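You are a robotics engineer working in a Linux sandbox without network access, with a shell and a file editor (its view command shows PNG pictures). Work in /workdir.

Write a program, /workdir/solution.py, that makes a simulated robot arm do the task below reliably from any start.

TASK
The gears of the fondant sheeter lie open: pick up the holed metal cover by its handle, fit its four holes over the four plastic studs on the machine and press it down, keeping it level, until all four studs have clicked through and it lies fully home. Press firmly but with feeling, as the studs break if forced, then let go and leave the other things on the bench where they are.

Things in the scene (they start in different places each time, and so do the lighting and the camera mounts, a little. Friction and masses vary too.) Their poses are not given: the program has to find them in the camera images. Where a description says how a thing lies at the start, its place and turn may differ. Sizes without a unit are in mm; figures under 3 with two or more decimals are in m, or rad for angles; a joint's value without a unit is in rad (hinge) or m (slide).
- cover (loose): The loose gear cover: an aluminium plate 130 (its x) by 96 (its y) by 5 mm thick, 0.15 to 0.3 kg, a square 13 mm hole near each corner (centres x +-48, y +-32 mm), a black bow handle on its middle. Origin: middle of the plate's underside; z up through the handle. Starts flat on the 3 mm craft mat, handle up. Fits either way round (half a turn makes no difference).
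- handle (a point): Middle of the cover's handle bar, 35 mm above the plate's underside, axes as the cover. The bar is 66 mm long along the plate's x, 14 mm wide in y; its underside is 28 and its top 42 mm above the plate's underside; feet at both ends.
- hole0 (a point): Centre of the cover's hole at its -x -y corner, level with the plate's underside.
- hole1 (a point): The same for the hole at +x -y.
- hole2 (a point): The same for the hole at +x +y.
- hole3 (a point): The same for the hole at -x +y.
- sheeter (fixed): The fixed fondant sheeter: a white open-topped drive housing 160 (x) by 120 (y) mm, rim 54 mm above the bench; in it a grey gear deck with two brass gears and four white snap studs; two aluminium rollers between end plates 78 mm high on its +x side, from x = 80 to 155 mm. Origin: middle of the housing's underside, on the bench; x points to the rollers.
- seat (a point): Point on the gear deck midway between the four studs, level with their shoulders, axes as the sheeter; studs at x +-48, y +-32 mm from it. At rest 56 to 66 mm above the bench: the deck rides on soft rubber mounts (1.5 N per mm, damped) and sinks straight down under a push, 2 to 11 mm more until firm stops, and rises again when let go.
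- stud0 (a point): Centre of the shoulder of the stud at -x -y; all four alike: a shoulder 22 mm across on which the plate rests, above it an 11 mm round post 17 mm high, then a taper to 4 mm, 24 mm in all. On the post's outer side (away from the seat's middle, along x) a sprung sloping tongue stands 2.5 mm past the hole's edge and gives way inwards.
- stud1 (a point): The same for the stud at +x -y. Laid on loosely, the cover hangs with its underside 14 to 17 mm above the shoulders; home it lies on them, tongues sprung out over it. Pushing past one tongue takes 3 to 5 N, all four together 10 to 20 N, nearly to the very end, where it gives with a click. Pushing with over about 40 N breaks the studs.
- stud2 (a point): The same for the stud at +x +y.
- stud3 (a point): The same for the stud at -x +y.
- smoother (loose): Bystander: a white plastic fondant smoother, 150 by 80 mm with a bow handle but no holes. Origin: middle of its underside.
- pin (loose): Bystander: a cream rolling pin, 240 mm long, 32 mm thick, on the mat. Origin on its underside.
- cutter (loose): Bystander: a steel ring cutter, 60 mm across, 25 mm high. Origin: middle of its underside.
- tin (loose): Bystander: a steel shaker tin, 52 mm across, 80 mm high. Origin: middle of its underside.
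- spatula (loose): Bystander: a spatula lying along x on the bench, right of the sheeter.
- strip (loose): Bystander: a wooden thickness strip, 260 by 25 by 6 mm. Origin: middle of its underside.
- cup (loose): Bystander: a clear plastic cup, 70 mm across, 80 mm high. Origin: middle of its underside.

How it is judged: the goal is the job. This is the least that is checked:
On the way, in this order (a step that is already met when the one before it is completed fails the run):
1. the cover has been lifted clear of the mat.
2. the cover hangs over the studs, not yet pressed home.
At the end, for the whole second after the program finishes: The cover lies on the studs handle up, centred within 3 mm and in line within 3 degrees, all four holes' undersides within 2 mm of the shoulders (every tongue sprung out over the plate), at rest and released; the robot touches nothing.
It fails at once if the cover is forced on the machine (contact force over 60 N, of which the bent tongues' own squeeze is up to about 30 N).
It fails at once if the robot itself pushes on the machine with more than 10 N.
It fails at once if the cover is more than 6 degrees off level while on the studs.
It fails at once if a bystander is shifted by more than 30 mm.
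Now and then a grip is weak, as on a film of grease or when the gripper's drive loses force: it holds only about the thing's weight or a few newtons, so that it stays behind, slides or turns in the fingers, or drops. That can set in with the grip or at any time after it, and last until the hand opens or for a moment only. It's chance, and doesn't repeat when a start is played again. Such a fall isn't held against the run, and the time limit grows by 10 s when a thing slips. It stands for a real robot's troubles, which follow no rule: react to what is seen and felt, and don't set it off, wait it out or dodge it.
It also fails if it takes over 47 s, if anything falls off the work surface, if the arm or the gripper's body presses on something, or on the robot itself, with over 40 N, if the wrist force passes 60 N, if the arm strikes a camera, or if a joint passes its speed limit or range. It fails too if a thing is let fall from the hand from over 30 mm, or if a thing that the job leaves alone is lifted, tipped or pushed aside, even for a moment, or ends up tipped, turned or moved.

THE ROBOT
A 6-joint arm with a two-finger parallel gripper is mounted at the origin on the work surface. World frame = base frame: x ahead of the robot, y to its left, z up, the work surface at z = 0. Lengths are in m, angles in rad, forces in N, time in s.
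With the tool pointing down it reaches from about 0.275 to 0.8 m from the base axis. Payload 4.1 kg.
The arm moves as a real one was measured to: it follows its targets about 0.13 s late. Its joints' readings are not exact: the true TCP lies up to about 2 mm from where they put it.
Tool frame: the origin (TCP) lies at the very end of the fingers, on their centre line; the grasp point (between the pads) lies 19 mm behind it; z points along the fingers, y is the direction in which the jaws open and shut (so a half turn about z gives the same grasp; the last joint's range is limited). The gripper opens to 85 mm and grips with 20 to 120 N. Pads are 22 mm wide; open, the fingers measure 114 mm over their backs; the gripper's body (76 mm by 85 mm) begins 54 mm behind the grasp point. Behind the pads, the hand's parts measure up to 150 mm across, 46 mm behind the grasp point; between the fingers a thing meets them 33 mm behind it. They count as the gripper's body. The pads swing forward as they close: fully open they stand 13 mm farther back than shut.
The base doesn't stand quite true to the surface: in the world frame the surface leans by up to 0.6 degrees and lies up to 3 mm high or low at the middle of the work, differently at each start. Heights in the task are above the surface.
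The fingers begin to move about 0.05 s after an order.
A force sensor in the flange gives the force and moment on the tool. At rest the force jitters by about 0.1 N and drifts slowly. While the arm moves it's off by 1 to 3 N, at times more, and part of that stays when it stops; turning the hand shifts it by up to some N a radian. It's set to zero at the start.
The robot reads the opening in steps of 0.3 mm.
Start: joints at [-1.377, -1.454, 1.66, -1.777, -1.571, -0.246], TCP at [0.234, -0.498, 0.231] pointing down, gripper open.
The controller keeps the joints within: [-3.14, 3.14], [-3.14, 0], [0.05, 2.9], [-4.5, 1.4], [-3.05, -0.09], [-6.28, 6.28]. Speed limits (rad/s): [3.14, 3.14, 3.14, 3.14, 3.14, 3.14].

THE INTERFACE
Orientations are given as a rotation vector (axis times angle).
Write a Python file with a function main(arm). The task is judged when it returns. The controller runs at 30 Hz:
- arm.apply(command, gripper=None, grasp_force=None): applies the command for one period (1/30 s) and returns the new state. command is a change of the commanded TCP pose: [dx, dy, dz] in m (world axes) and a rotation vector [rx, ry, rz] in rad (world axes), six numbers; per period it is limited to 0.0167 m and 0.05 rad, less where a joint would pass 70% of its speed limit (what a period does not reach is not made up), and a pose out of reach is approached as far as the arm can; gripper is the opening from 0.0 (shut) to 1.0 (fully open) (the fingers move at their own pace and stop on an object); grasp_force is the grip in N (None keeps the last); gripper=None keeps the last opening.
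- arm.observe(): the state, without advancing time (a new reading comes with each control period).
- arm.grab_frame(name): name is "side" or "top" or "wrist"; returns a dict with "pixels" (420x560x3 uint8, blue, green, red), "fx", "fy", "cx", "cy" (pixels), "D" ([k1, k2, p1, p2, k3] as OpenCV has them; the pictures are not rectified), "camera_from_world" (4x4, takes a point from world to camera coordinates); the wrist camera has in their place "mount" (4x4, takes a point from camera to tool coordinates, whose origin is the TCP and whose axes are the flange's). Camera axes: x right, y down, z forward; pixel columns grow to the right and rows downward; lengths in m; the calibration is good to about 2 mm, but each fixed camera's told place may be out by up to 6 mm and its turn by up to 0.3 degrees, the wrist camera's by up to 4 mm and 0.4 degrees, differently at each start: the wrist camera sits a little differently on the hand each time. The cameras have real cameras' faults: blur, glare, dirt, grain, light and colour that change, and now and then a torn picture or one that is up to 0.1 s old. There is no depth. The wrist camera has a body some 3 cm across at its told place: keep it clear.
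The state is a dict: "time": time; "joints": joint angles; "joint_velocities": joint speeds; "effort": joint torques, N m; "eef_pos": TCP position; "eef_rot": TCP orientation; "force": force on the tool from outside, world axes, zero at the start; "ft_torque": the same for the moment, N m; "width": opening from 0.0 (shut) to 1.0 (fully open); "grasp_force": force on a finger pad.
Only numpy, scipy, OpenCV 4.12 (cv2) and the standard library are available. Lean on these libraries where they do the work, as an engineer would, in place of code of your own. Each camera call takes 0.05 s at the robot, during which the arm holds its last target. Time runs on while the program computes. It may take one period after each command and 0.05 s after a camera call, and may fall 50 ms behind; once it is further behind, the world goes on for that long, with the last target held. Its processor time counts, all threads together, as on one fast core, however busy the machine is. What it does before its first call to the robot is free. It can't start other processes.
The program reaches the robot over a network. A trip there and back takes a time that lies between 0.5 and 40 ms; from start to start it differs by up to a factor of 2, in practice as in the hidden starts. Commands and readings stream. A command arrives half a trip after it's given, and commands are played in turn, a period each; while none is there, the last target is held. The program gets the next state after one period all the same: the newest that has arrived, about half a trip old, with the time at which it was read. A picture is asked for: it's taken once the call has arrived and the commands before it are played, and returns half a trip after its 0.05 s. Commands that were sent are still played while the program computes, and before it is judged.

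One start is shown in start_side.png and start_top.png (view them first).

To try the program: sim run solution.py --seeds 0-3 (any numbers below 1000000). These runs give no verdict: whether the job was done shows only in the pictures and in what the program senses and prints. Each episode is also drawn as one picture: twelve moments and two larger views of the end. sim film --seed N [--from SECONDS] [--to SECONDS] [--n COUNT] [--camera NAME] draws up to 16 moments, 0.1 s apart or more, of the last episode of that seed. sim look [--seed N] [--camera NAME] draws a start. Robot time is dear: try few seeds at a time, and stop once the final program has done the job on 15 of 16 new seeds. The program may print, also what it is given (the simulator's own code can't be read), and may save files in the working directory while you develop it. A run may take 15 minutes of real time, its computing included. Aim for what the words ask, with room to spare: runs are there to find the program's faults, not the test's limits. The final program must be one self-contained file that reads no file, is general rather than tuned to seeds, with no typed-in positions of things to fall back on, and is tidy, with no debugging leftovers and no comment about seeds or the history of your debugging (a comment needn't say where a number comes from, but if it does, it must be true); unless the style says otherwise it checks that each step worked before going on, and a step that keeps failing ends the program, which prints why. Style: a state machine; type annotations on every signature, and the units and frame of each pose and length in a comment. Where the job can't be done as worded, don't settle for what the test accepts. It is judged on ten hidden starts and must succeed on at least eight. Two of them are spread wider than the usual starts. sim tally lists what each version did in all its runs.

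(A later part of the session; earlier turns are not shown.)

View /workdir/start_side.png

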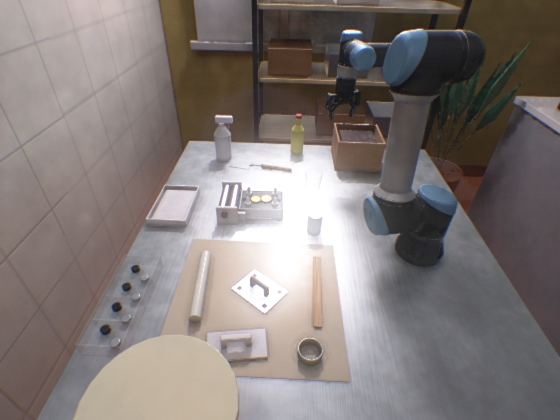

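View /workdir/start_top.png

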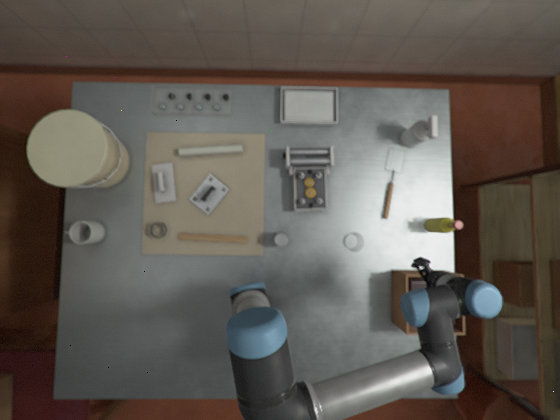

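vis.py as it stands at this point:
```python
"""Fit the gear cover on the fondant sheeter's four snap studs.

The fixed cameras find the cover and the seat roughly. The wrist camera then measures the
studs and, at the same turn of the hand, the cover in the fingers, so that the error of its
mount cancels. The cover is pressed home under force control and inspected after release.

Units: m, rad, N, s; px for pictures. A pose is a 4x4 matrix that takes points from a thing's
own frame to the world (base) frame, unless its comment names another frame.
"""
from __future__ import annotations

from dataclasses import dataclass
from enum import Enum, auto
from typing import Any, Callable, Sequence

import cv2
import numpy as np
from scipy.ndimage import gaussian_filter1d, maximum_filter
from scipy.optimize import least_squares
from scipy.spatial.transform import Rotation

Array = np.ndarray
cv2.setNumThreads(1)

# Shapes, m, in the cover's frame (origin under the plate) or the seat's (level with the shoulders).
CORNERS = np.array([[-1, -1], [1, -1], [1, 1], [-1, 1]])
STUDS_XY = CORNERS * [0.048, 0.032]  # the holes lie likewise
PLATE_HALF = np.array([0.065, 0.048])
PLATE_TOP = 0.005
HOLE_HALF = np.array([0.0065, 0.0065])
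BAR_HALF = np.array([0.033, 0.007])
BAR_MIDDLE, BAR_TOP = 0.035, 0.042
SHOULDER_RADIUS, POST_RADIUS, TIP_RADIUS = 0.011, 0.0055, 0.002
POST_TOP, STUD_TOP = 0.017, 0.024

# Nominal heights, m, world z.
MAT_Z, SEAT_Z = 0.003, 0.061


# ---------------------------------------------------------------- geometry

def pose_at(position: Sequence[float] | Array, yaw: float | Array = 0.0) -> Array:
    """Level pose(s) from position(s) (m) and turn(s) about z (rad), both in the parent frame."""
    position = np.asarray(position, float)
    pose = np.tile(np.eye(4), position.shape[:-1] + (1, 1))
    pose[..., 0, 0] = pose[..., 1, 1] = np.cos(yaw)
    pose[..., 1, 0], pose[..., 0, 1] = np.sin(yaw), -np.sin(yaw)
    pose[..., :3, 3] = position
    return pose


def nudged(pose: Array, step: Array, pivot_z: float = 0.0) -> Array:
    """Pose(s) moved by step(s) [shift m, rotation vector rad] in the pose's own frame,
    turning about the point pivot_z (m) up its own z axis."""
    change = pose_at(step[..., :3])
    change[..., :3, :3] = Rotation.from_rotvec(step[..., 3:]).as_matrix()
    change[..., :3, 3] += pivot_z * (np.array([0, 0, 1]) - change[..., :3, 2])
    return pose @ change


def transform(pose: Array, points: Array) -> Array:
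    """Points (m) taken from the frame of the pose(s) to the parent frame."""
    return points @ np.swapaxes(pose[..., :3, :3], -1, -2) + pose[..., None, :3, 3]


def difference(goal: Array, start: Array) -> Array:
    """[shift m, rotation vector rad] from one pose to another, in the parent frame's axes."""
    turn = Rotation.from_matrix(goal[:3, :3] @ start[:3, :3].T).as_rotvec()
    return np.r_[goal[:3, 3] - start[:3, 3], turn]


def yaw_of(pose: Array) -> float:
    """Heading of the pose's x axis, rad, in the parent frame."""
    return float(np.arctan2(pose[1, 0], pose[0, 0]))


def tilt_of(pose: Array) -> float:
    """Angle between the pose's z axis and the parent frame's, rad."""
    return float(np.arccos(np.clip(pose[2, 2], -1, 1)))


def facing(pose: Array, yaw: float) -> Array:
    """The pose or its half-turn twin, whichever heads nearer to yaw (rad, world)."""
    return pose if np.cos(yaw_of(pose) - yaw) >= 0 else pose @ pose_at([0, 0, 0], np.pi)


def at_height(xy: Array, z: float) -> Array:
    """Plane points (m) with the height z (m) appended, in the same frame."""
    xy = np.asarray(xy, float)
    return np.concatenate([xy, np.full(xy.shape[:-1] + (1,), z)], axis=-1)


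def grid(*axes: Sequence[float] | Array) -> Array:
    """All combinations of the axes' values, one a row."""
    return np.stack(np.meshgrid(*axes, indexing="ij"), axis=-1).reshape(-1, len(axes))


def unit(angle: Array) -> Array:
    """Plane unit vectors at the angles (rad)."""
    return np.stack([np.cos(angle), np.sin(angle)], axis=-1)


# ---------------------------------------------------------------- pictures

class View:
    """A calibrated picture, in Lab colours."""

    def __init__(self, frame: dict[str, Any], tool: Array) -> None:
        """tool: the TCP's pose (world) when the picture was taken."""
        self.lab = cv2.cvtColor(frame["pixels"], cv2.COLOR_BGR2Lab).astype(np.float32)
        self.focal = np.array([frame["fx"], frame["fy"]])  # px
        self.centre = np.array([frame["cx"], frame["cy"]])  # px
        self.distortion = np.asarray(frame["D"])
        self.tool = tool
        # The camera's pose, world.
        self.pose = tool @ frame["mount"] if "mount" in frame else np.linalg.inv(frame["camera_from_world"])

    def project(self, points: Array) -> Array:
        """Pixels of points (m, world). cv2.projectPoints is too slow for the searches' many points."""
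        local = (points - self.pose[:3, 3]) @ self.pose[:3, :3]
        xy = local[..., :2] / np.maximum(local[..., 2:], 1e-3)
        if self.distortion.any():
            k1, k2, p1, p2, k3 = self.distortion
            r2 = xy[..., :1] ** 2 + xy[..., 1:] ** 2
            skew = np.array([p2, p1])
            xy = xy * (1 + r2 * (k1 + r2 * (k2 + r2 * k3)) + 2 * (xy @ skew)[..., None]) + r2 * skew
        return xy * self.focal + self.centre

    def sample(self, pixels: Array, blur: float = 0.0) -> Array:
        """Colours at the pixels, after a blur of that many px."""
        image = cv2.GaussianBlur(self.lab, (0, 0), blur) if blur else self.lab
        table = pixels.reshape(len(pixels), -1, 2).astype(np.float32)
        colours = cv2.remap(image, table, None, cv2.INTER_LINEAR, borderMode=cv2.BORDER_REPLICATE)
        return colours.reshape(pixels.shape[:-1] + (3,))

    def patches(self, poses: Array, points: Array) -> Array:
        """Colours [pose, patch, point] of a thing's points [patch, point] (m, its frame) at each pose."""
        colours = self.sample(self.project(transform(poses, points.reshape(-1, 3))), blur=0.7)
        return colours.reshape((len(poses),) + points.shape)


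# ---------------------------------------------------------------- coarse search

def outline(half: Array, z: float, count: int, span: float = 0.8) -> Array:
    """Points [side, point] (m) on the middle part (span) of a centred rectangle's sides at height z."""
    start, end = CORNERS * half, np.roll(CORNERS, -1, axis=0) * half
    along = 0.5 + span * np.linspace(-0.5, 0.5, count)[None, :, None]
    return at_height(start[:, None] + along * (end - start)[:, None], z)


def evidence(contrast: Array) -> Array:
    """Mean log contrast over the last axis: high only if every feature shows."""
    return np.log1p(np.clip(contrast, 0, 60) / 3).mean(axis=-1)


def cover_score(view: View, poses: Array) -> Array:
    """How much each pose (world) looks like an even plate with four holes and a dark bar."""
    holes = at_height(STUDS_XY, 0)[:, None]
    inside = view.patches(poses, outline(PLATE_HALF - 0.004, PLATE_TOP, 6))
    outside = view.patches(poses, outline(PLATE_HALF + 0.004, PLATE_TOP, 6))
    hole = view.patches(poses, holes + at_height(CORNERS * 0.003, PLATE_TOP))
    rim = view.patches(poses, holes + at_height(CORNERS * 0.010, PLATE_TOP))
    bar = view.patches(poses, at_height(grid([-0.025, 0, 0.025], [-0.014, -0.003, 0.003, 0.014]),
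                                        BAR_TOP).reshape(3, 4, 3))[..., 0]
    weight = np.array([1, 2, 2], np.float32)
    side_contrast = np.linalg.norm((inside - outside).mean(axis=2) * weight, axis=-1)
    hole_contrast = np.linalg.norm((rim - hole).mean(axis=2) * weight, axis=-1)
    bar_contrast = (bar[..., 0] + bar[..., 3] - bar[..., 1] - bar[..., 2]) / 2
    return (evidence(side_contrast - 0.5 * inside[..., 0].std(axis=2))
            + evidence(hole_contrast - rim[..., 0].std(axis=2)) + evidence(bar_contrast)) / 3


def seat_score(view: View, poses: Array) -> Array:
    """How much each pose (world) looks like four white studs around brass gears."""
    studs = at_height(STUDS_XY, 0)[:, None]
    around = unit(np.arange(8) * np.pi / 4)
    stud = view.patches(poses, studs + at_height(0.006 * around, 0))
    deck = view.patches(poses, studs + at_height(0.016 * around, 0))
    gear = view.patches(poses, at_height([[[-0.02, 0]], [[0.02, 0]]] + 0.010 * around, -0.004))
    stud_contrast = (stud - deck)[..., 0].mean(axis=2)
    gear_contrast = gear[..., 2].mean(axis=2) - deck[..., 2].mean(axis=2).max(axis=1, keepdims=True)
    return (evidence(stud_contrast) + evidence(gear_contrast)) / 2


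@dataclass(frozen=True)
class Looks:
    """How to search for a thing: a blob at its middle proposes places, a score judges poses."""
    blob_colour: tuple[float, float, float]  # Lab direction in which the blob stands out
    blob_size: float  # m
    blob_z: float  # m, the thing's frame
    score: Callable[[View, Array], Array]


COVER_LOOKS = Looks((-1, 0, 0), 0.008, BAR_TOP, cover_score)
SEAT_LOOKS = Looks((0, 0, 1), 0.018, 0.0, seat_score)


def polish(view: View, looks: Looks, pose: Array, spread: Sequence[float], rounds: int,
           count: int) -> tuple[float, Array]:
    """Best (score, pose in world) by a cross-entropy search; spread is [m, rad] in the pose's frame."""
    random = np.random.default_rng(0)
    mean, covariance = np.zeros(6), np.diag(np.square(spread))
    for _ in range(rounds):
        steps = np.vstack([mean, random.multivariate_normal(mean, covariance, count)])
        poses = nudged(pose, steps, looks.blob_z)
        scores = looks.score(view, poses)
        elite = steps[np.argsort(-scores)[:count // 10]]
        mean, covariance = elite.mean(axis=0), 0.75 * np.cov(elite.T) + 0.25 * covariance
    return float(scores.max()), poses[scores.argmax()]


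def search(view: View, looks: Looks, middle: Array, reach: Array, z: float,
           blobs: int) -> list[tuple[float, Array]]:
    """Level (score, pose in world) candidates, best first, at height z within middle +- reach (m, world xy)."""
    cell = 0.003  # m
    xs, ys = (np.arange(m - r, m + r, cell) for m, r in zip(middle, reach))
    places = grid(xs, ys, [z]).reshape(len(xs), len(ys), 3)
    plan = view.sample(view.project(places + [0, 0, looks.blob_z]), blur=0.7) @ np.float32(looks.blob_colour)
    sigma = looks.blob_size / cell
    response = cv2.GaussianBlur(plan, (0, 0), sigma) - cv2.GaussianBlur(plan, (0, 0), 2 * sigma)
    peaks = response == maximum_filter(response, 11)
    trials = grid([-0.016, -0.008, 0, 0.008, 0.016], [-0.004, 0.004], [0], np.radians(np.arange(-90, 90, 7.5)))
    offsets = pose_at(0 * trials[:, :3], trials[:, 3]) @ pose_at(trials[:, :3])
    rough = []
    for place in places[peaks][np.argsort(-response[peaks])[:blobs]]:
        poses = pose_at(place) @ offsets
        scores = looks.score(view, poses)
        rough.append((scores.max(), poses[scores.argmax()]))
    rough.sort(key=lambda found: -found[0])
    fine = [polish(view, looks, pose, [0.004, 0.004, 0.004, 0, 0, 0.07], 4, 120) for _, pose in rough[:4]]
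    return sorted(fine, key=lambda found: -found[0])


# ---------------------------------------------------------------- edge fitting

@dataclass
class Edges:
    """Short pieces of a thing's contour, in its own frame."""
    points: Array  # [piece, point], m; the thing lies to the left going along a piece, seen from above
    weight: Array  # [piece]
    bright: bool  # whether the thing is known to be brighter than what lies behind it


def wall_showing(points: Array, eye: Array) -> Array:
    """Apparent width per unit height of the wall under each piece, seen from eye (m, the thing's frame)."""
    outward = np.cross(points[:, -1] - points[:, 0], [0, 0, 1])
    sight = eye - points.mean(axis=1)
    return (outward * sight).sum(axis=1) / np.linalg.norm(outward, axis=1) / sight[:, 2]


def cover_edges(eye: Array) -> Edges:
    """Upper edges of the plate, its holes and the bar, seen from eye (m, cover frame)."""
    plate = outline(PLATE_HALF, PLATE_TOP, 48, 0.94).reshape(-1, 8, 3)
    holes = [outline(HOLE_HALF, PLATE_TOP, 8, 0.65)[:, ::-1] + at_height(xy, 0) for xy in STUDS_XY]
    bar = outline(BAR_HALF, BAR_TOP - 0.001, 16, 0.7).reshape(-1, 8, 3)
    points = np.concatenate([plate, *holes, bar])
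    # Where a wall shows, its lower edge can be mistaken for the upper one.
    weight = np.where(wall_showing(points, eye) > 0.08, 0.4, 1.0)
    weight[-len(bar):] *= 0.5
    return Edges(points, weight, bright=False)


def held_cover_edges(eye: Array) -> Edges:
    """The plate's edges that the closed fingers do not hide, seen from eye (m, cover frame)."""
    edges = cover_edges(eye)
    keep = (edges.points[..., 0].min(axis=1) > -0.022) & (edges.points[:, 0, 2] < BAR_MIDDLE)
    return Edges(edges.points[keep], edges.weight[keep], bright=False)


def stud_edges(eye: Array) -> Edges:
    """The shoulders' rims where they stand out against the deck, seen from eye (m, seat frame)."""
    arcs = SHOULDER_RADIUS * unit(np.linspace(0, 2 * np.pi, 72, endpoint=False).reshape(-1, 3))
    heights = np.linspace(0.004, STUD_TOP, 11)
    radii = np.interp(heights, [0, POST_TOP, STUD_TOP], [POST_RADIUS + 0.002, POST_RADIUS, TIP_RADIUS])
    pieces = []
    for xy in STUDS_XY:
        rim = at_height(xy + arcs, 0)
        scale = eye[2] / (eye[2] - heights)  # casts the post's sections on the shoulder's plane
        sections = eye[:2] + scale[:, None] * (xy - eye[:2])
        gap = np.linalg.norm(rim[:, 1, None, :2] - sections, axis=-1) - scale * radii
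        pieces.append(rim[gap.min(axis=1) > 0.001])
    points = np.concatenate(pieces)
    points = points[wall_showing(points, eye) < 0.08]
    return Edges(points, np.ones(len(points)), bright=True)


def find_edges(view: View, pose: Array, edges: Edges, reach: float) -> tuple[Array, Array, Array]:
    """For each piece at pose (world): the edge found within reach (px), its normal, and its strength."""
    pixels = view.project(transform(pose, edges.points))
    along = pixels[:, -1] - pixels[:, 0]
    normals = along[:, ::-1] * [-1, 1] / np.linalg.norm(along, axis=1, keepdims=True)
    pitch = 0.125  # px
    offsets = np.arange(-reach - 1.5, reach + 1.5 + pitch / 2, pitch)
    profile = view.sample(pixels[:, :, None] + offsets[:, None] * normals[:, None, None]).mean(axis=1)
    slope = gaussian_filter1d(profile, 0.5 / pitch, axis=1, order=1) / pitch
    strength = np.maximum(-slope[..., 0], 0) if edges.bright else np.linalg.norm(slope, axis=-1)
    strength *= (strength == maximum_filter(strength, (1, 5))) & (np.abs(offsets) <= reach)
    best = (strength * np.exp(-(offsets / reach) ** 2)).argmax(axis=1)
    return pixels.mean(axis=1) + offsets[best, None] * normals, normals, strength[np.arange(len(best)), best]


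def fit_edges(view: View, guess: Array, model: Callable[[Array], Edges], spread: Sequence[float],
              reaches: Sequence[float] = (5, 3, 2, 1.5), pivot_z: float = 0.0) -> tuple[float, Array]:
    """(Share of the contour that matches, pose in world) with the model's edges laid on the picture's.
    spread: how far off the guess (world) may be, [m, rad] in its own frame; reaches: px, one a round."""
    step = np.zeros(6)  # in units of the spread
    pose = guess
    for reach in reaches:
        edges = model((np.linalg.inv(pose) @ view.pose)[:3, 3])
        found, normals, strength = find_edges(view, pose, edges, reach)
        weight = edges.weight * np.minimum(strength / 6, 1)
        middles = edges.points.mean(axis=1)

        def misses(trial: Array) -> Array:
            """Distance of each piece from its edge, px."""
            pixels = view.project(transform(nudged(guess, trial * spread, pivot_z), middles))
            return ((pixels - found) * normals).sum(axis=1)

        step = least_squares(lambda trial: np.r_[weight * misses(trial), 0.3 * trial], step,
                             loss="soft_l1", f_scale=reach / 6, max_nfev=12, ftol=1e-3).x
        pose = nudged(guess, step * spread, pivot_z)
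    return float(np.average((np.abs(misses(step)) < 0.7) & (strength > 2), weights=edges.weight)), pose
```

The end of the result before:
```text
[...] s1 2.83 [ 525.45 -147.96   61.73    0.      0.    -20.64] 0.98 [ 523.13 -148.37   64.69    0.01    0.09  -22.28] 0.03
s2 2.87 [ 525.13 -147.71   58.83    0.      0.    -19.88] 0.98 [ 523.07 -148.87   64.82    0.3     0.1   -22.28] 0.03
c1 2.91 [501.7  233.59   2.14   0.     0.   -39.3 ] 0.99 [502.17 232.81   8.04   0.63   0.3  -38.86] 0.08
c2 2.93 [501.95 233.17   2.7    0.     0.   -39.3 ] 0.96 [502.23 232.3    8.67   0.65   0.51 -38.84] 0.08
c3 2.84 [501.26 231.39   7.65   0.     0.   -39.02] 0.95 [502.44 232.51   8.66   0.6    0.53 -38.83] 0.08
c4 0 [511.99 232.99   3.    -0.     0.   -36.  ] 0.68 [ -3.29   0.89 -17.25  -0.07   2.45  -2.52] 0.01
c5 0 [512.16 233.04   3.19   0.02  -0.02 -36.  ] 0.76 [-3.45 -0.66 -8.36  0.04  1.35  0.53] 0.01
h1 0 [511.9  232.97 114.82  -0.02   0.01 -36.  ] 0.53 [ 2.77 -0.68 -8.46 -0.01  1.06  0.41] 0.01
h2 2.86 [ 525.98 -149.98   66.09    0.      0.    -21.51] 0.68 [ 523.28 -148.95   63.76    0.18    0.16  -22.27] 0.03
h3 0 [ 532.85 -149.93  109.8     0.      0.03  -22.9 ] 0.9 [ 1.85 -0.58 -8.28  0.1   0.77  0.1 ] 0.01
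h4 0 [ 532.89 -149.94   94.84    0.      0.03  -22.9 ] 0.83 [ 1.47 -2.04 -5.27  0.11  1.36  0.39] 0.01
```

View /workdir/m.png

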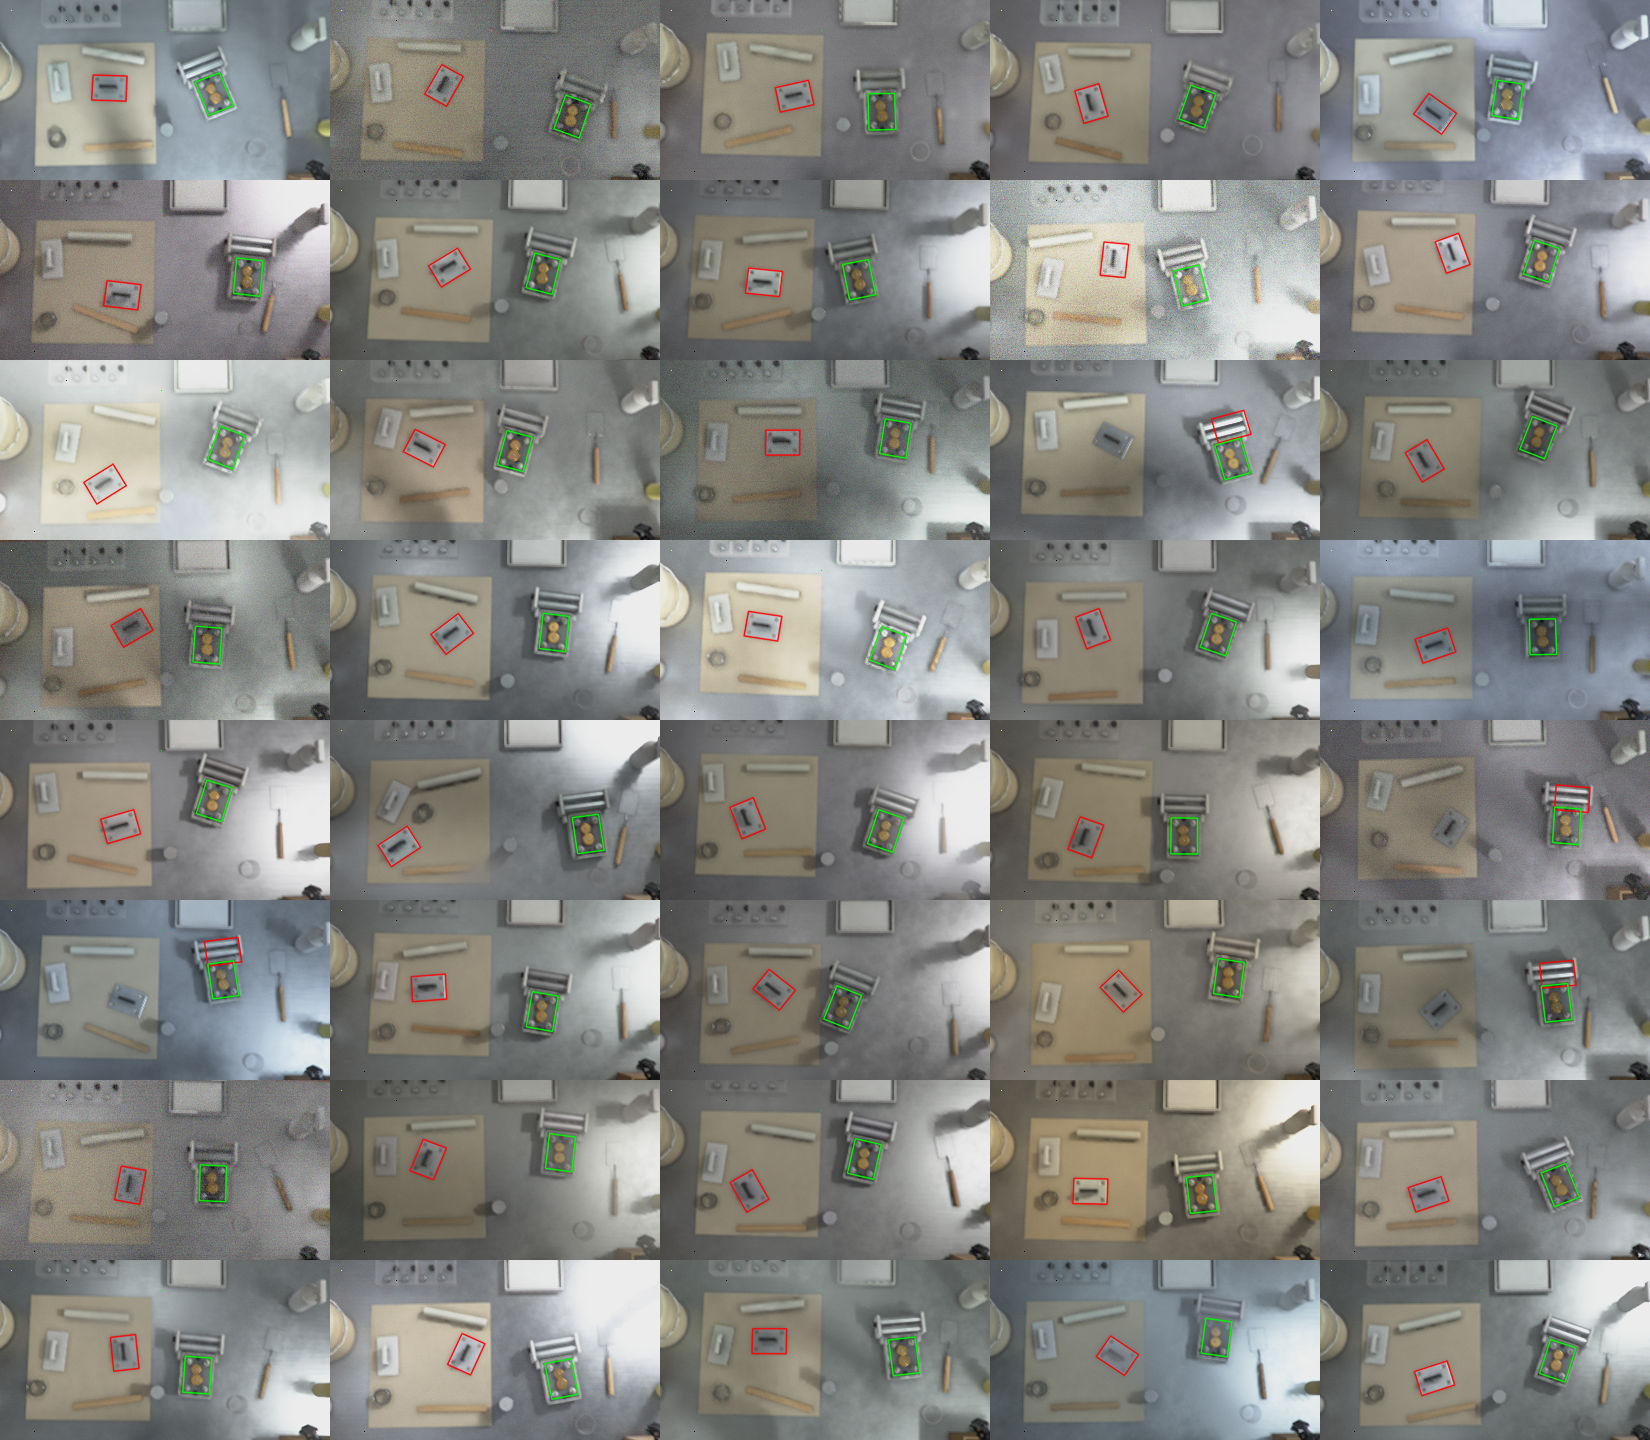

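```bash
cd /workdir; python3 - <<'E'
s=open('vis.py').read()
s=s.replace('''    return (evidence(side_contrast - 0.5 * inside[..., 0].std(axis=2))
            + evidence(hole_contrast - rim[..., 0].std(axis=2)) + evidence(bar_contrast)) / 3''','''    uneven = np.concatenate([inside, rim], axis=2)[..., 0].std(axis=(1, 2))[:, None]
    return (evidence(side_contrast) + evidence(hole_contrast - rim[..., 0].std(axis=2))
            + evidence(bar_contrast) - evidence(uneven / 4)) / 3''')
s=s.replace('''MAT_Z, SEAT_Z = 0.003, 0.061
''','''MAT_Z, SEAT_Z = 0.003, 0.061
CARRY_Z = 0.108  # of the plate's underside: clear of the studs, the tin and the cup
SURVEY_Z = 0.17  # of the TCP, for a wide look
# The part of the bench within the arm's reach that is searched, m, world xy.
WORK_MIDDLE, WORK_HALF = np.array([0.53, 0.0]), np.array([0.28, 0.55])

GRIP_Z = 0.014  # m, cover frame: where the TCP goes, the pads on the bar
GRIP_FORCE = 110.0  # N
JAW_SPAN, JAW_READY = 0.085, 0.042  # m: fully open, and open around the bar
PRESS_FORCE = 25.0  # N: more than the tongues' 20, well short of the 40 that break the studs
SIDE_FORCE_LIMIT = 15.0  # N
PERIOD = 1 / 30  # s
TRIES = 4  # failures of one step that end the program
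''')
open('vis.py','w').write(s)
E
cat > ctl.py <<'E'


def fit_seat(view: View, guess: Array) -> Array | None:
    """The seat's pose (world) near the guess (world), if its studs show."""
    spread = [0.005, 0.005, 0.01, 0.004, 0.004, 0.05]
    match, pose = fit_edges(view, guess, stud_edges, spread)
    if match < 0.85:
        for _, rough in search(view, SEAT_LOOKS, guess[:2, 3], np.full(2, 0.06), SEAT_Z, 2):
            match, pose = max((match, pose), fit_edges(view, rough, stud_edges, spread), key=lambda fit: fit[0])
    return facing(pose, yaw_of(guess)) if match > 0.65 else None


def fit_cover(view: View, guess: Array) -> Array | None:
    """The pose (world) of the cover lying, perhaps tilted, near the guess (world), if it shows."""
    best = (0.0, guess)
    for shift, lift, lean in ((0, 0, 0), (0.008, 0.005, 0), (0.01, 0.02, 0.15), (0.015, 0.03, 0.3)):
        rough = guess
        if shift:
            rough = polish(view, COVER_LOOKS, guess, [shift, shift, lift, lean, lean, 0.1], 8, 300)[1]
        fit = fit_edges(view, rough, cover_edges, [0.005, 0.005, 0.01, 0.08, 0.08, 0.05], (5, 4, 3, 2, 1.5))
        best = max(best, fit, key=lambda found: found[0])
        if best[0] > 0.85:
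            break
    return best[1] if best[0] > 0.65 else None


# ---------------------------------------------------------------- the arm

class StepFailed(Exception):
    """A step did not work; the job goes on at the given state."""

    def __init__(self, why: str, resume: State) -> None:
        super().__init__(why)
        self.resume = resume


class Robot:
    """Motion and sensing. The hand frame is the tool frame turned half about x: at the TCP, z up."""
    FLIP = np.diag([1.0, -1.0, -1.0, 1.0])

    def __init__(self, arm: Any) -> None:
        self.arm = arm
        self.state: dict[str, Any] = arm.observe()
        self.target = self.hand  # commanded pose of the hand, world

    @property
    def hand(self) -> Array:
        """Measured pose of the hand, world."""
        return nudged(pose_at(self.state["eef_pos"]), np.r_[0, 0, 0, self.state["eef_rot"]]) @ self.FLIP

    @property
    def wrench(self) -> Array:
        """[Force N, moment N m] on the tool, world axes."""
        return np.r_[self.state["force"], self.state["ft_torque"]]

    @property
    def opening(self) -> float:
        """Gap between the pads, m."""
        return float(self.state["width"]) * JAW_SPAN

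    @property
    def holds_bar(self) -> bool:
        """Whether the fingers stand about the bar's width apart."""
        return abs(self.opening - 2 * BAR_HALF[1]) < 0.005

    def look(self, camera: str = "wrist") -> View:
        frame = self.arm.grab_frame(camera)
        self.state = self.arm.observe()
        return View(frame, self.hand @ self.FLIP)

    def step(self, change: Array, opening: float | None = None) -> None:
        """One period: change the target by [m, rad] (world axes) and set the jaws' gap (m)."""
        self.state = self.arm.apply(change, None if opening is None else opening / JAW_SPAN, GRIP_FORCE)
        target = pose_at(self.target[:3, 3] + change[:3])
        target[:3, :3] = Rotation.from_rotvec(change[3:]).as_matrix() @ self.target[:3, :3]
        self.target = target

    def rest(self, periods: int) -> Array:
        """Hold still; returns the mean wrench."""
        readings = []
        for _ in range(periods):
            self.step(np.zeros(6))
            readings.append(self.wrench)
        return np.mean(readings, axis=0)

    def settle(self) -> None:
        """Wait for the arm to come to rest."""
        self.rest(5)
        for _ in range(15):
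            if np.abs(self.state["joint_velocities"]).max() < 0.006:
                return
            self.rest(1)

    def glide(self, goal: Array, speed: float = 0.4, opening: float | None = None,
              stop: Callable[[], bool] | None = None) -> bool:
        """Send the hand smoothly and straight to goal (world), at up to speed (m/s), the jaws to
        opening (m). False if stop() cut the move short."""
        change = difference(goal, self.target)
        length, angle = np.linalg.norm(change[:3]), np.linalg.norm(change[3:])
        duration = max(1.5 * length / speed, 1.5 * angle / 1.2, 2.0 * length ** 0.5, angle ** 0.5, 0.1)  # s
        phase = np.linspace(0, 1, int(duration / PERIOD) + 2)
        for share in np.diff(phase ** 2 * (3 - 2 * phase)):
            self.step(share * change, opening)
            if stop and stop():
                return False
        return True

    def move(self, goal: Array, opening: float | None = None) -> None:
        """Bring the hand to rest at goal (world) through free space, the jaws at opening (m)."""
        for _ in range(2):
            self.glide(goal, opening=opening)
            self.settle()
            miss = difference(goal, self.hand)
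            if np.linalg.norm(miss[:3]) < 0.002 and np.linalg.norm(miss[3:]) < 0.008:
                return
            self.target = self.hand  # the controller has cut some commands short

    def rise(self, z: float) -> None:
        """Take the TCP straight up to at least z (m, world)."""
        if z > self.target[2, 3]:
            self.glide(pose_at([0, 0, z - self.target[2, 3]]) @ self.target)

    def work_jaws(self, opening: float) -> None:
        """Move the jaws gently to opening (m)."""
        for gap in np.linspace(self.opening, opening, 15):
            self.step(np.zeros(6), float(np.clip(gap, 0, JAW_SPAN)))
        self.rest(4)


# ---------------------------------------------------------------- the job

class State(Enum):
    SURVEY = auto()
    MEASURE_SEAT = auto()
    MEASURE_COVER = auto()
    GRASP = auto()
    LIFT = auto()
    CARRY = auto()
    HANG = auto()
    PRESS = auto()
    INSPECT = auto()
    PUT_BACK = auto()
    LET_GO = auto()
    SEEK_COVER = auto()
    DONE = auto()


class Job:
    """The state machine. Each state's method returns the next state or raises StepFailed."""

    def __init__(self, arm: Any) -> None:
        self.robot = Robot(arm)
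        self.home = self.robot.hand  # hand, world: out of the fixed cameras' way
        self.seat = np.eye(4)  # world, the deck at rest
        self.cover = np.eye(4)  # world, where it last lay
        self.leads: list[Array] = []  # world, where the cover may lie, likeliest first
        self.grip = np.eye(4)  # the held cover, hand frame
        self.tare = np.zeros(6)  # wrench with nothing pushing on the hand or the cover

    def run(self) -> None:
        steps: dict[State, Callable[[], State]] = {
            State.SURVEY: self.survey, State.MEASURE_SEAT: self.measure_seat,
            State.MEASURE_COVER: self.measure_cover, State.GRASP: self.grasp, State.LIFT: self.lift,
            State.CARRY: self.carry, State.HANG: self.hang, State.PRESS: self.press,
            State.INSPECT: self.inspect, State.PUT_BACK: self.put_back, State.LET_GO: self.let_go,
            State.SEEK_COVER: self.seek_cover}
        failures = dict.fromkeys(State, 0)
        state = State.SURVEY
        while state is not State.DONE:
            try:
                state = steps[state]()
            except StepFailed as failure:
                print(f"{state.name}: {failure}")
                failures[state] += 1
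                if failures[state] == TRIES:
                    print(f"Giving up: {state.name} failed {TRIES} times.")
                    if failure.resume in (State.PUT_BACK, State.LET_GO):
                        steps[failure.resume]()
                    return
                state = failure.resume
        print("The cover is home and released.")

    # Helpers

    def view_from_above(self, thing: Array, z: float) -> None:
        """Bring the open hand to height z (m, world) with the thing (pose, world) in clear view."""
        goal = pose_at([*thing[:2, 3], z], yaw_of(thing)) @ pose_at([-0.03, 0, 0])
        if np.linalg.norm(difference(goal, self.robot.target)[:2]) > 0.05:
            self.robot.rise(CARRY_Z)
        self.robot.move(goal, JAW_SPAN)

    def from_seat(self, cover: Array) -> Array:
        """The cover's pose (world) in the seat's frame."""
        return np.linalg.inv(self.seat) @ facing(cover, yaw_of(self.seat))

    def on_studs(self, cover: Array) -> bool:
        """Whether the studs stand in the holes of the cover (pose, world)."""
        pose = self.from_seat(cover)
        return bool(np.linalg.norm(pose[:2, 3]) < 0.003 and pose[2, 3] < POST_TOP + 0.003
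                    and abs(yaw_of(pose)) < 0.05 and tilt_of(pose) < 0.1)

    def held_cover(self) -> Array:
        """Pose of the cover in the fingers, world."""
        return self.robot.hand @ self.grip

    def hand_for(self, cover: Array) -> Array:
        """The hand's pose (world) that puts the held cover at the given pose (world)."""
        return cover @ np.linalg.inv(self.grip)

    def check_hold(self) -> None:
        if not self.robot.holds_bar:
            raise StepFailed("the cover has left the fingers", State.SEEK_COVER)

    def measure_grip(self) -> float:
        """See where the cover sits in the hand. Returns how far (m) a hole has moved since the last
        look: infinite if the cover can't be made out."""
        view = self.robot.look()
        expected = self.held_cover()
        spread = [0.004, 0.004, 0.004, 0.003, 0.02, 0.02]
        slips = grid([0], [0, -0.003, 0.003], [0, -0.008, 0.008, -0.016], [0], [0, -0.15, 0.15], [0])
        best = (0.0, expected)
        for slip in sorted(slips, key=np.count_nonzero)[:16]:
            fit = fit_edges(view, nudged(expected, slip, BAR_MIDDLE), held_cover_edges, spread, (3, 2, 1.5),
                            BAR_MIDDLE)
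            if fit[0] > best[0] + 0.05:
                best = fit
            if best[0] > 0.85:
                break
        if best[0] < 0.65:
            return np.inf
        self.grip = np.linalg.inv(self.robot.hand) @ best[1]
        holes = at_height(STUDS_XY, 0)
        return float(np.linalg.norm(transform(best[1], holes) - transform(expected, holes), axis=1).max())

    def feel_down(self, speed: float) -> float:
        """One period down the studs at speed (m/s), yielding to side forces and twist. Returns the push, N."""
        load = self.robot.wrench - self.tare
        if np.linalg.norm(load[:2]) > SIDE_FORCE_LIMIT:
            speed = 0.0
        slack = np.array([2.0, 2.0, 0, 0, 0, 0.08])  # N, N m: the sensor's own error
        give = np.array([4e-4, 4e-4, 0, 0, 0, 0.06])  # m/s per N, rad/s per N m
        limit = np.array([0.004, 0.004, 0, 0, 0, 0.03])  # m/s, rad/s
        velocity = np.clip(give * (load - np.clip(load, -slack, slack)), -limit, limit)
        velocity[:3] -= speed * self.seat[:3, 2]
        self.robot.step(velocity * PERIOD)
        return float(self.robot.wrench[2] - self.tare[2])

    def release(self) -> None:
        """Open the fingers and draw them clear of the handle."""
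        self.leads = [self.held_cover(), self.cover]
        self.robot.work_jaws(JAW_READY)
        self.robot.glide(self.robot.target @ pose_at([0, 0, 0.045]))

    def cover_leads(self, view: View, middle: Array, reach: Array, heights: Sequence[float]) -> list[Array]:
        """Distinct poses (world) the cover may have, within middle +- reach and near the heights (m, world)."""
        found = [lead for z in heights for lead in search(view, COVER_LOOKS, middle, reach, z, 30)]
        leads: list[Array] = []
        for _, pose in sorted(found, key=lambda lead: -lead[0]):
            if all(np.linalg.norm(pose[:2, 3] - other[:2, 3]) > 0.03 for other in leads):
                leads.append(pose)
        return leads

    # States

    def survey(self) -> State:
        """Find the seat and the cover roughly with the top camera."""
        if not np.allclose(self.robot.target, self.home):
            self.robot.rise(self.home[2, 3])
            self.robot.move(self.home)
        view = self.robot.look("top")
        view.lab = np.median([view.lab, self.robot.look("top").lab, self.robot.look("top").lab], axis=0)
        score, seat = search(view, SEAT_LOOKS, WORK_MIDDLE, WORK_HALF, SEAT_Z, 12)[0]
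        if score < 1.2:
            raise StepFailed("the top camera shows no sheeter", State.SURVEY)
        self.seat = facing(seat, 0.0)
        self.leads = [lead for lead in self.cover_leads(view, WORK_MIDDLE, WORK_HALF, [MAT_Z])
                      if np.linalg.norm(lead[:2, 3] - seat[:2, 3]) > 0.15]
        return State.MEASURE_SEAT

    def measure_seat(self) -> State:
        """Measure the studs with the wrist camera, lastly from near where the hand will press."""
        for z, pictures in ((SURVEY_Z, 1), (SEAT_Z + 0.055, 3)):
            self.view_from_above(self.seat, z)
            fits = (fit_seat(self.robot.look(), self.seat) for _ in range(pictures + 2))
            good = list(islice((fit for fit in fits if fit is not None), pictures))
            if not good:
                raise StepFailed("the wrist camera can't make out the studs", State.SURVEY)
            steps = [difference(np.linalg.inv(self.seat) @ fit, np.eye(4)) for fit in good]
            self.seat = nudged(self.seat, np.median(steps, axis=0))
        return State.MEASURE_COVER

    def measure_cover(self) -> State:
        """Follow the leads until the wrist camera sees the cover."""
        for lead in self.leads[:2]:
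            lead = facing(lead, yaw_of(self.seat))
            self.view_from_above(lead, max(CARRY_Z, lead[2, 3] + 0.065))
            for _ in range(2):
                cover = fit_cover(self.robot.look(), lead)
                if cover is not None:
                    self.cover = cover
                    return State.GRASP
        raise StepFailed("the cover is not where it was expected", State.SEEK_COVER)

    def grasp(self) -> State:
        """Take the bar by its middle, the hand square to the plate."""
        robot = self.robot
        if tilt_of(self.cover) > 0.7:
            raise StepFailed("the cover lies too steeply to be grasped", State.SEEK_COVER)
        self.grip = pose_at([0, 0, -GRIP_Z])
        goal = self.hand_for(self.cover)
        robot.move(goal @ pose_at([0, 0, 0.04]), JAW_READY)
        self.tare = robot.wrench
        if not robot.glide(goal, 0.08, stop=lambda: np.linalg.norm((robot.wrench - self.tare)[:3]) > 7):
            robot.glide(goal @ pose_at([0, 0, 0.04]))
            self.leads = [self.cover]
            raise StepFailed("the fingers met something on the way to the bar", State.MEASURE_COVER)
        robot.settle()
        self.tare = robot.rest(2)
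        robot.work_jaws(0.0)
        if not robot.holds_bar or robot.state["grasp_force"] < GRIP_FORCE / 2:
            raise StepFailed("no firm grip on the bar", State.LET_GO)
        if self.measure_grip() > 0.012:
            raise StepFailed("the cover does not sit in the hand as planned", State.LET_GO)
        return State.PRESS if self.on_studs(self.cover) else State.LIFT

    def lift(self) -> State:
        """Lift a little, then to carrying height, seeing each time that the cover has come along."""
        low = pose_at([0, 0, 0.015]) @ self.held_cover()
        high = pose_at([*low[:2, 3], max(CARRY_Z, low[2, 3] + 0.015)], yaw_of(low))
        for goal in (low, high):
            self.robot.move(self.hand_for(goal))
            self.check_hold()
            if self.measure_grip() > 0.003:
                raise StepFailed("the cover slips in the fingers", State.PUT_BACK)
        return State.CARRY

    def carry(self) -> State:
        """Bring the cover over the studs."""
        height = max(self.held_cover()[2, 3] - self.seat[2, 3], STUD_TOP + 0.02)  # m, seat frame
        self.robot.glide(self.hand_for(self.seat @ pose_at([0, 0, height])), stop=lambda: not self.robot.holds_bar)
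        self.robot.settle()
        self.check_hold()
        return State.HANG

    def hang(self) -> State:
        """Line the holes up just over the studs' tips, then lower the cover until it meets the tongues."""
        robot = self.robot
        if np.isinf(self.measure_grip()) and np.isinf(self.measure_grip()):
            self.check_hold()
            raise StepFailed("the cover can't be made out in the hand", State.PUT_BACK)
        robot.move(self.hand_for(self.seat @ pose_at([0, 0, STUD_TOP + 0.004])))
        self.check_hold()
        if self.measure_grip() > 0.003:
            raise StepFailed("the cover has shifted in the fingers", State.HANG)
        self.tare = robot.rest(3)
        for _ in range(round(3 / PERIOD)):
            if self.feel_down(0.010) > 9:
                break
            if self.from_seat(self.held_cover())[2, 3] < 0.013:
                return State.PRESS
        if self.from_seat(self.held_cover())[2, 3] < 0.016:
            return State.PRESS
        robot.rise(CARRY_Z + GRIP_Z)
        raise StepFailed("the plate stands on the studs' tips", State.PUT_BACK)

    def press(self) -> State:
        """Press, more slowly as the force grows, until the cover stands firm under the full force."""
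        robot = self.robot
        push, firm = 0.0, 0
        for _ in range(round(12 / PERIOD)):
            speed = np.interp(push, [4, 12, 20, PRESS_FORCE, PRESS_FORCE + 8], [0.009, 0.005, 0.0025, 0, -0.006])
            push = self.feel_down(speed)
            firm = firm + 1 if push > PRESS_FORCE - 1.5 else 0
            if firm == 10:
                break
        for _ in range(round(2 / PERIOD)):
            if self.feel_down(-0.010) < 4:
                break
        if firm < 10:
            raise StepFailed("the cover did not come to a firm stop", State.LET_GO)
        return State.INSPECT

    def inspect(self) -> State:
        """Let go and see that the cover lies on the shoulders."""
        self.release()
        self.leads = [self.seat, self.leads[0]]
        self.measure_cover()
        gap = transform(self.from_seat(self.cover), at_height(STUDS_XY, 0))[:, 2].max()  # m, seat frame
        if not self.on_studs(self.cover) or gap > 0.002:
            raise StepFailed(f"the cover is not home: a hole stands {1000 * gap:.1f} mm high", State.GRASP)
        return State.DONE

    def put_back(self) -> State:
        """Set the cover down where it was picked up and let go of it."""
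        robot = self.robot
        goal = self.hand_for(self.cover)
        robot.glide(pose_at([0, 0, robot.target[2, 3] - goal[2, 3]]) @ goal)
        if robot.target[2, 3] > goal[2, 3] + 0.02:
            robot.glide(pose_at([0, 0, 0.02]) @ goal)
        free = robot.rest(4)[2]  # N
        robot.glide(goal, 0.025, stop=lambda: robot.wrench[2] - free > 4)
        robot.rest(3)
        return self.let_go()

    def let_go(self) -> State:
        """Open the hand where the cover rests, to grip it anew."""
        self.release()
        return State.MEASURE_COVER

    def seek_cover(self) -> State:
        """Look around from above for a cover that has been lost."""
        self.robot.rise(SURVEY_Z)
        self.robot.work_jaws(JAW_SPAN)
        view = self.robot.look()
        rough = self.cover_leads(view, view.pose[:2, 3], np.full(2, 0.25), [MAT_Z, self.seat[2, 3] + POST_TOP])
        fits = (fit_cover(view, lead) for lead in rough[:3])
        self.leads = list(islice((fit for fit in fits if fit is not None), 1))
        if not self.leads:
            raise StepFailed("the wrist camera shows no cover", State.SURVEY)
        return State.MEASURE_COVER


def main(arm: Any) -> None:
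    Job(arm).run()
E
sed -i 's/^from typing import/from itertools import islice\nfrom typing import/' vis.py
cat > wrap.py <<'E'

import pickle as _pk, os as _os, time as _t
np.set_printoptions(precision=2,suppress=True,linewidth=200)
def sh(p): return np.r_[p[:3,3]*1000,Rotation.from_matrix(p[:3,:3]).as_euler('xyz',degrees=True)]
class _A:
    def __init__(s,a): s.a=a;s.log=[];s.fr=[];s.tag='';s.job=None
    def observe(s): return s.a.observe()
    def apply(s,*a):
        a=_inject(s,a)
        r=s.a.apply(*a); s.log.append((s.tag,r,s.job.robot.target,s.job.grip,s.job.tare)); return r
    def grab_frame(s,n):
        f=s.a.grab_frame(n); s.fr.append(dict(f,s=s.a.observe(),tag=s.tag,name=n,grip=s.job.grip,seat=s.job.seat,leads=list(s.job.leads))); return f
def _inject(s,a): return a
def main(arm):
    global fit_edges
    A=_A(arm);J=Job(A);A.job=J;M=[];fe=fit_edges
    def f2(*a,**k):
        r=fe(*a,**k);M.append(round(r[0],2));return r
    fit_edges=f2
    def w(n):
        f=getattr(J,n)
        def g():
            if n!='measure_grip':A.tag=n
            r=None
            try:
                r=f();return r
            finally:
                x={'survey':lambda:sh(J.seat),'measure_seat':lambda:sh(J.seat),'measure_cover':lambda:sh(J.cover),'measure_grip':lambda:(sh(J.grip),round(r*1000,1)),'inspect':lambda:sh(J.from_seat(J.cover)),
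                 'press':lambda:np.abs([np.r_[l[1]['force'],l[1]['ft_torque']]-l[4] for l in A.log if l[0]=='press']).max(0)}.get(n,lambda:'')()
                if n not in('lift','carry','grasp','survey'): print('%.1f'%J.robot.state['time'],n,M if len(M)<7 else (len(M),M[0],max(M)),x);M.clear()
        setattr(J,n,g)
    for n in [s.name.lower() for s in State if s.name!='DONE']+['measure_grip']: w(n)
    try: J.run()
    finally:
        fn='d/r_%d_%d_%d.pkl'%(_t.time()%100000,J.seat[0,3]*1000,-J.seat[1,3]*1000);print(fn)
        _pk.dump((A.fr,A.log,J.seat),open(fn,'wb'))
E
cat > mk.sh <<'E'
cat vis.py ctl.py > solution.py; cat solution.py wrap.py > dev.py
E
sh mk.sh; OPENBLAS_NUM_THREADS=1 python3 t1.py | head -40 | cut -c1-90 | awk '{print $1,$2,$3,$4,$5,$10,$11,$12}' | column -c 200;  sim run dev.py --seeds 0
```

```text
seed 0: ran (22.97 s, 1.85 s of it while the program computed)
  peaks (forces smoothed over 0.04 s; joint_speed as a share of its limit): {'wrist_N': 25.4, 'joint_speed': 0.35}
  printed:
    3.8 measure_seat [0.22, 1.0, 0.39, 1.0, 1.0, 1.0] [ 523.14 -148.82   64.79    0.13    0.18  -22.23]
    5.7 measure_cover [0.58, 1.0] [502.22 232.81   8.5    0.74   0.73 -38.86]
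    8.3 measure_grip (16, 0.85, 0.85) (array([  0.35,  -1.18, -13.23,   0.  ,   0.26,   0.32]), 1.8)
    9.2 measure_grip [0.9] (array([  0.44,  -1.04, -13.15,   0.02,   0.21,   0.32]), 0.2)
    10.2 measure_grip (16, 0.83, 0.83) (array([  0.26,  -1.  , -13.18,   0.02,   0.28,   0.2 ]), 0.3)
    12.1 measure_grip (8, 0.83, 0.9) (array([  0.34,   1.95, -19.38,   0.01,   0.25,   0.47]), 6.9)
    12.8 measure_grip (16, 0.83, 0.83) (array([  0.44,   0.55, -16.52,   0.06,   0.36,   0.41]), 3.3)
    12.8 hang [] 
    HANG: the cover has shifted in the fingers
    13.0 measure_grip [0.88] (array([  0.6 ,  -0.84, -13.65,   0.12,   0.  ,   0.29]), 3.5)
    13.5 measure_grip (16, 0.81, 0.81) (array([  0.69,  -2.03, -11.05,   0.12,   0.35,   0.51]), 3.2)
    13.5 hang [] 
    HANG: the cover has shifted in the fingers
    13.7 measure_grip (16, 0.81, 0.83) (array([  0.68,  -2.07, -10.89,   0.12,   0.37,   0.49]), 0.2)
    14.3 measure_grip [0.88] (array([ 0.77, -2.99, -8.86,  0.1 ,  0.36,  0.51]), 2.3)
    16.3 hang [] 
    19.6 press [] [ 7.84  5.28 26.43  1.25  2.23  0.13]
    21.4 measure_cover [0.83, 0.83, 0.76, 0.83] [ 522.83 -147.55   63.4     1.11    0.19  -22.28]
    21.4 inspect [] [-0.76  1.05 -1.39  0.98  0.01 -0.05]
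    The cover is home and released.
    d/r_88568_523_148.pkl
seed 0 drawn, picture: /workdir/pics/film_3_0.png
1 run
bash: column: command not found
```

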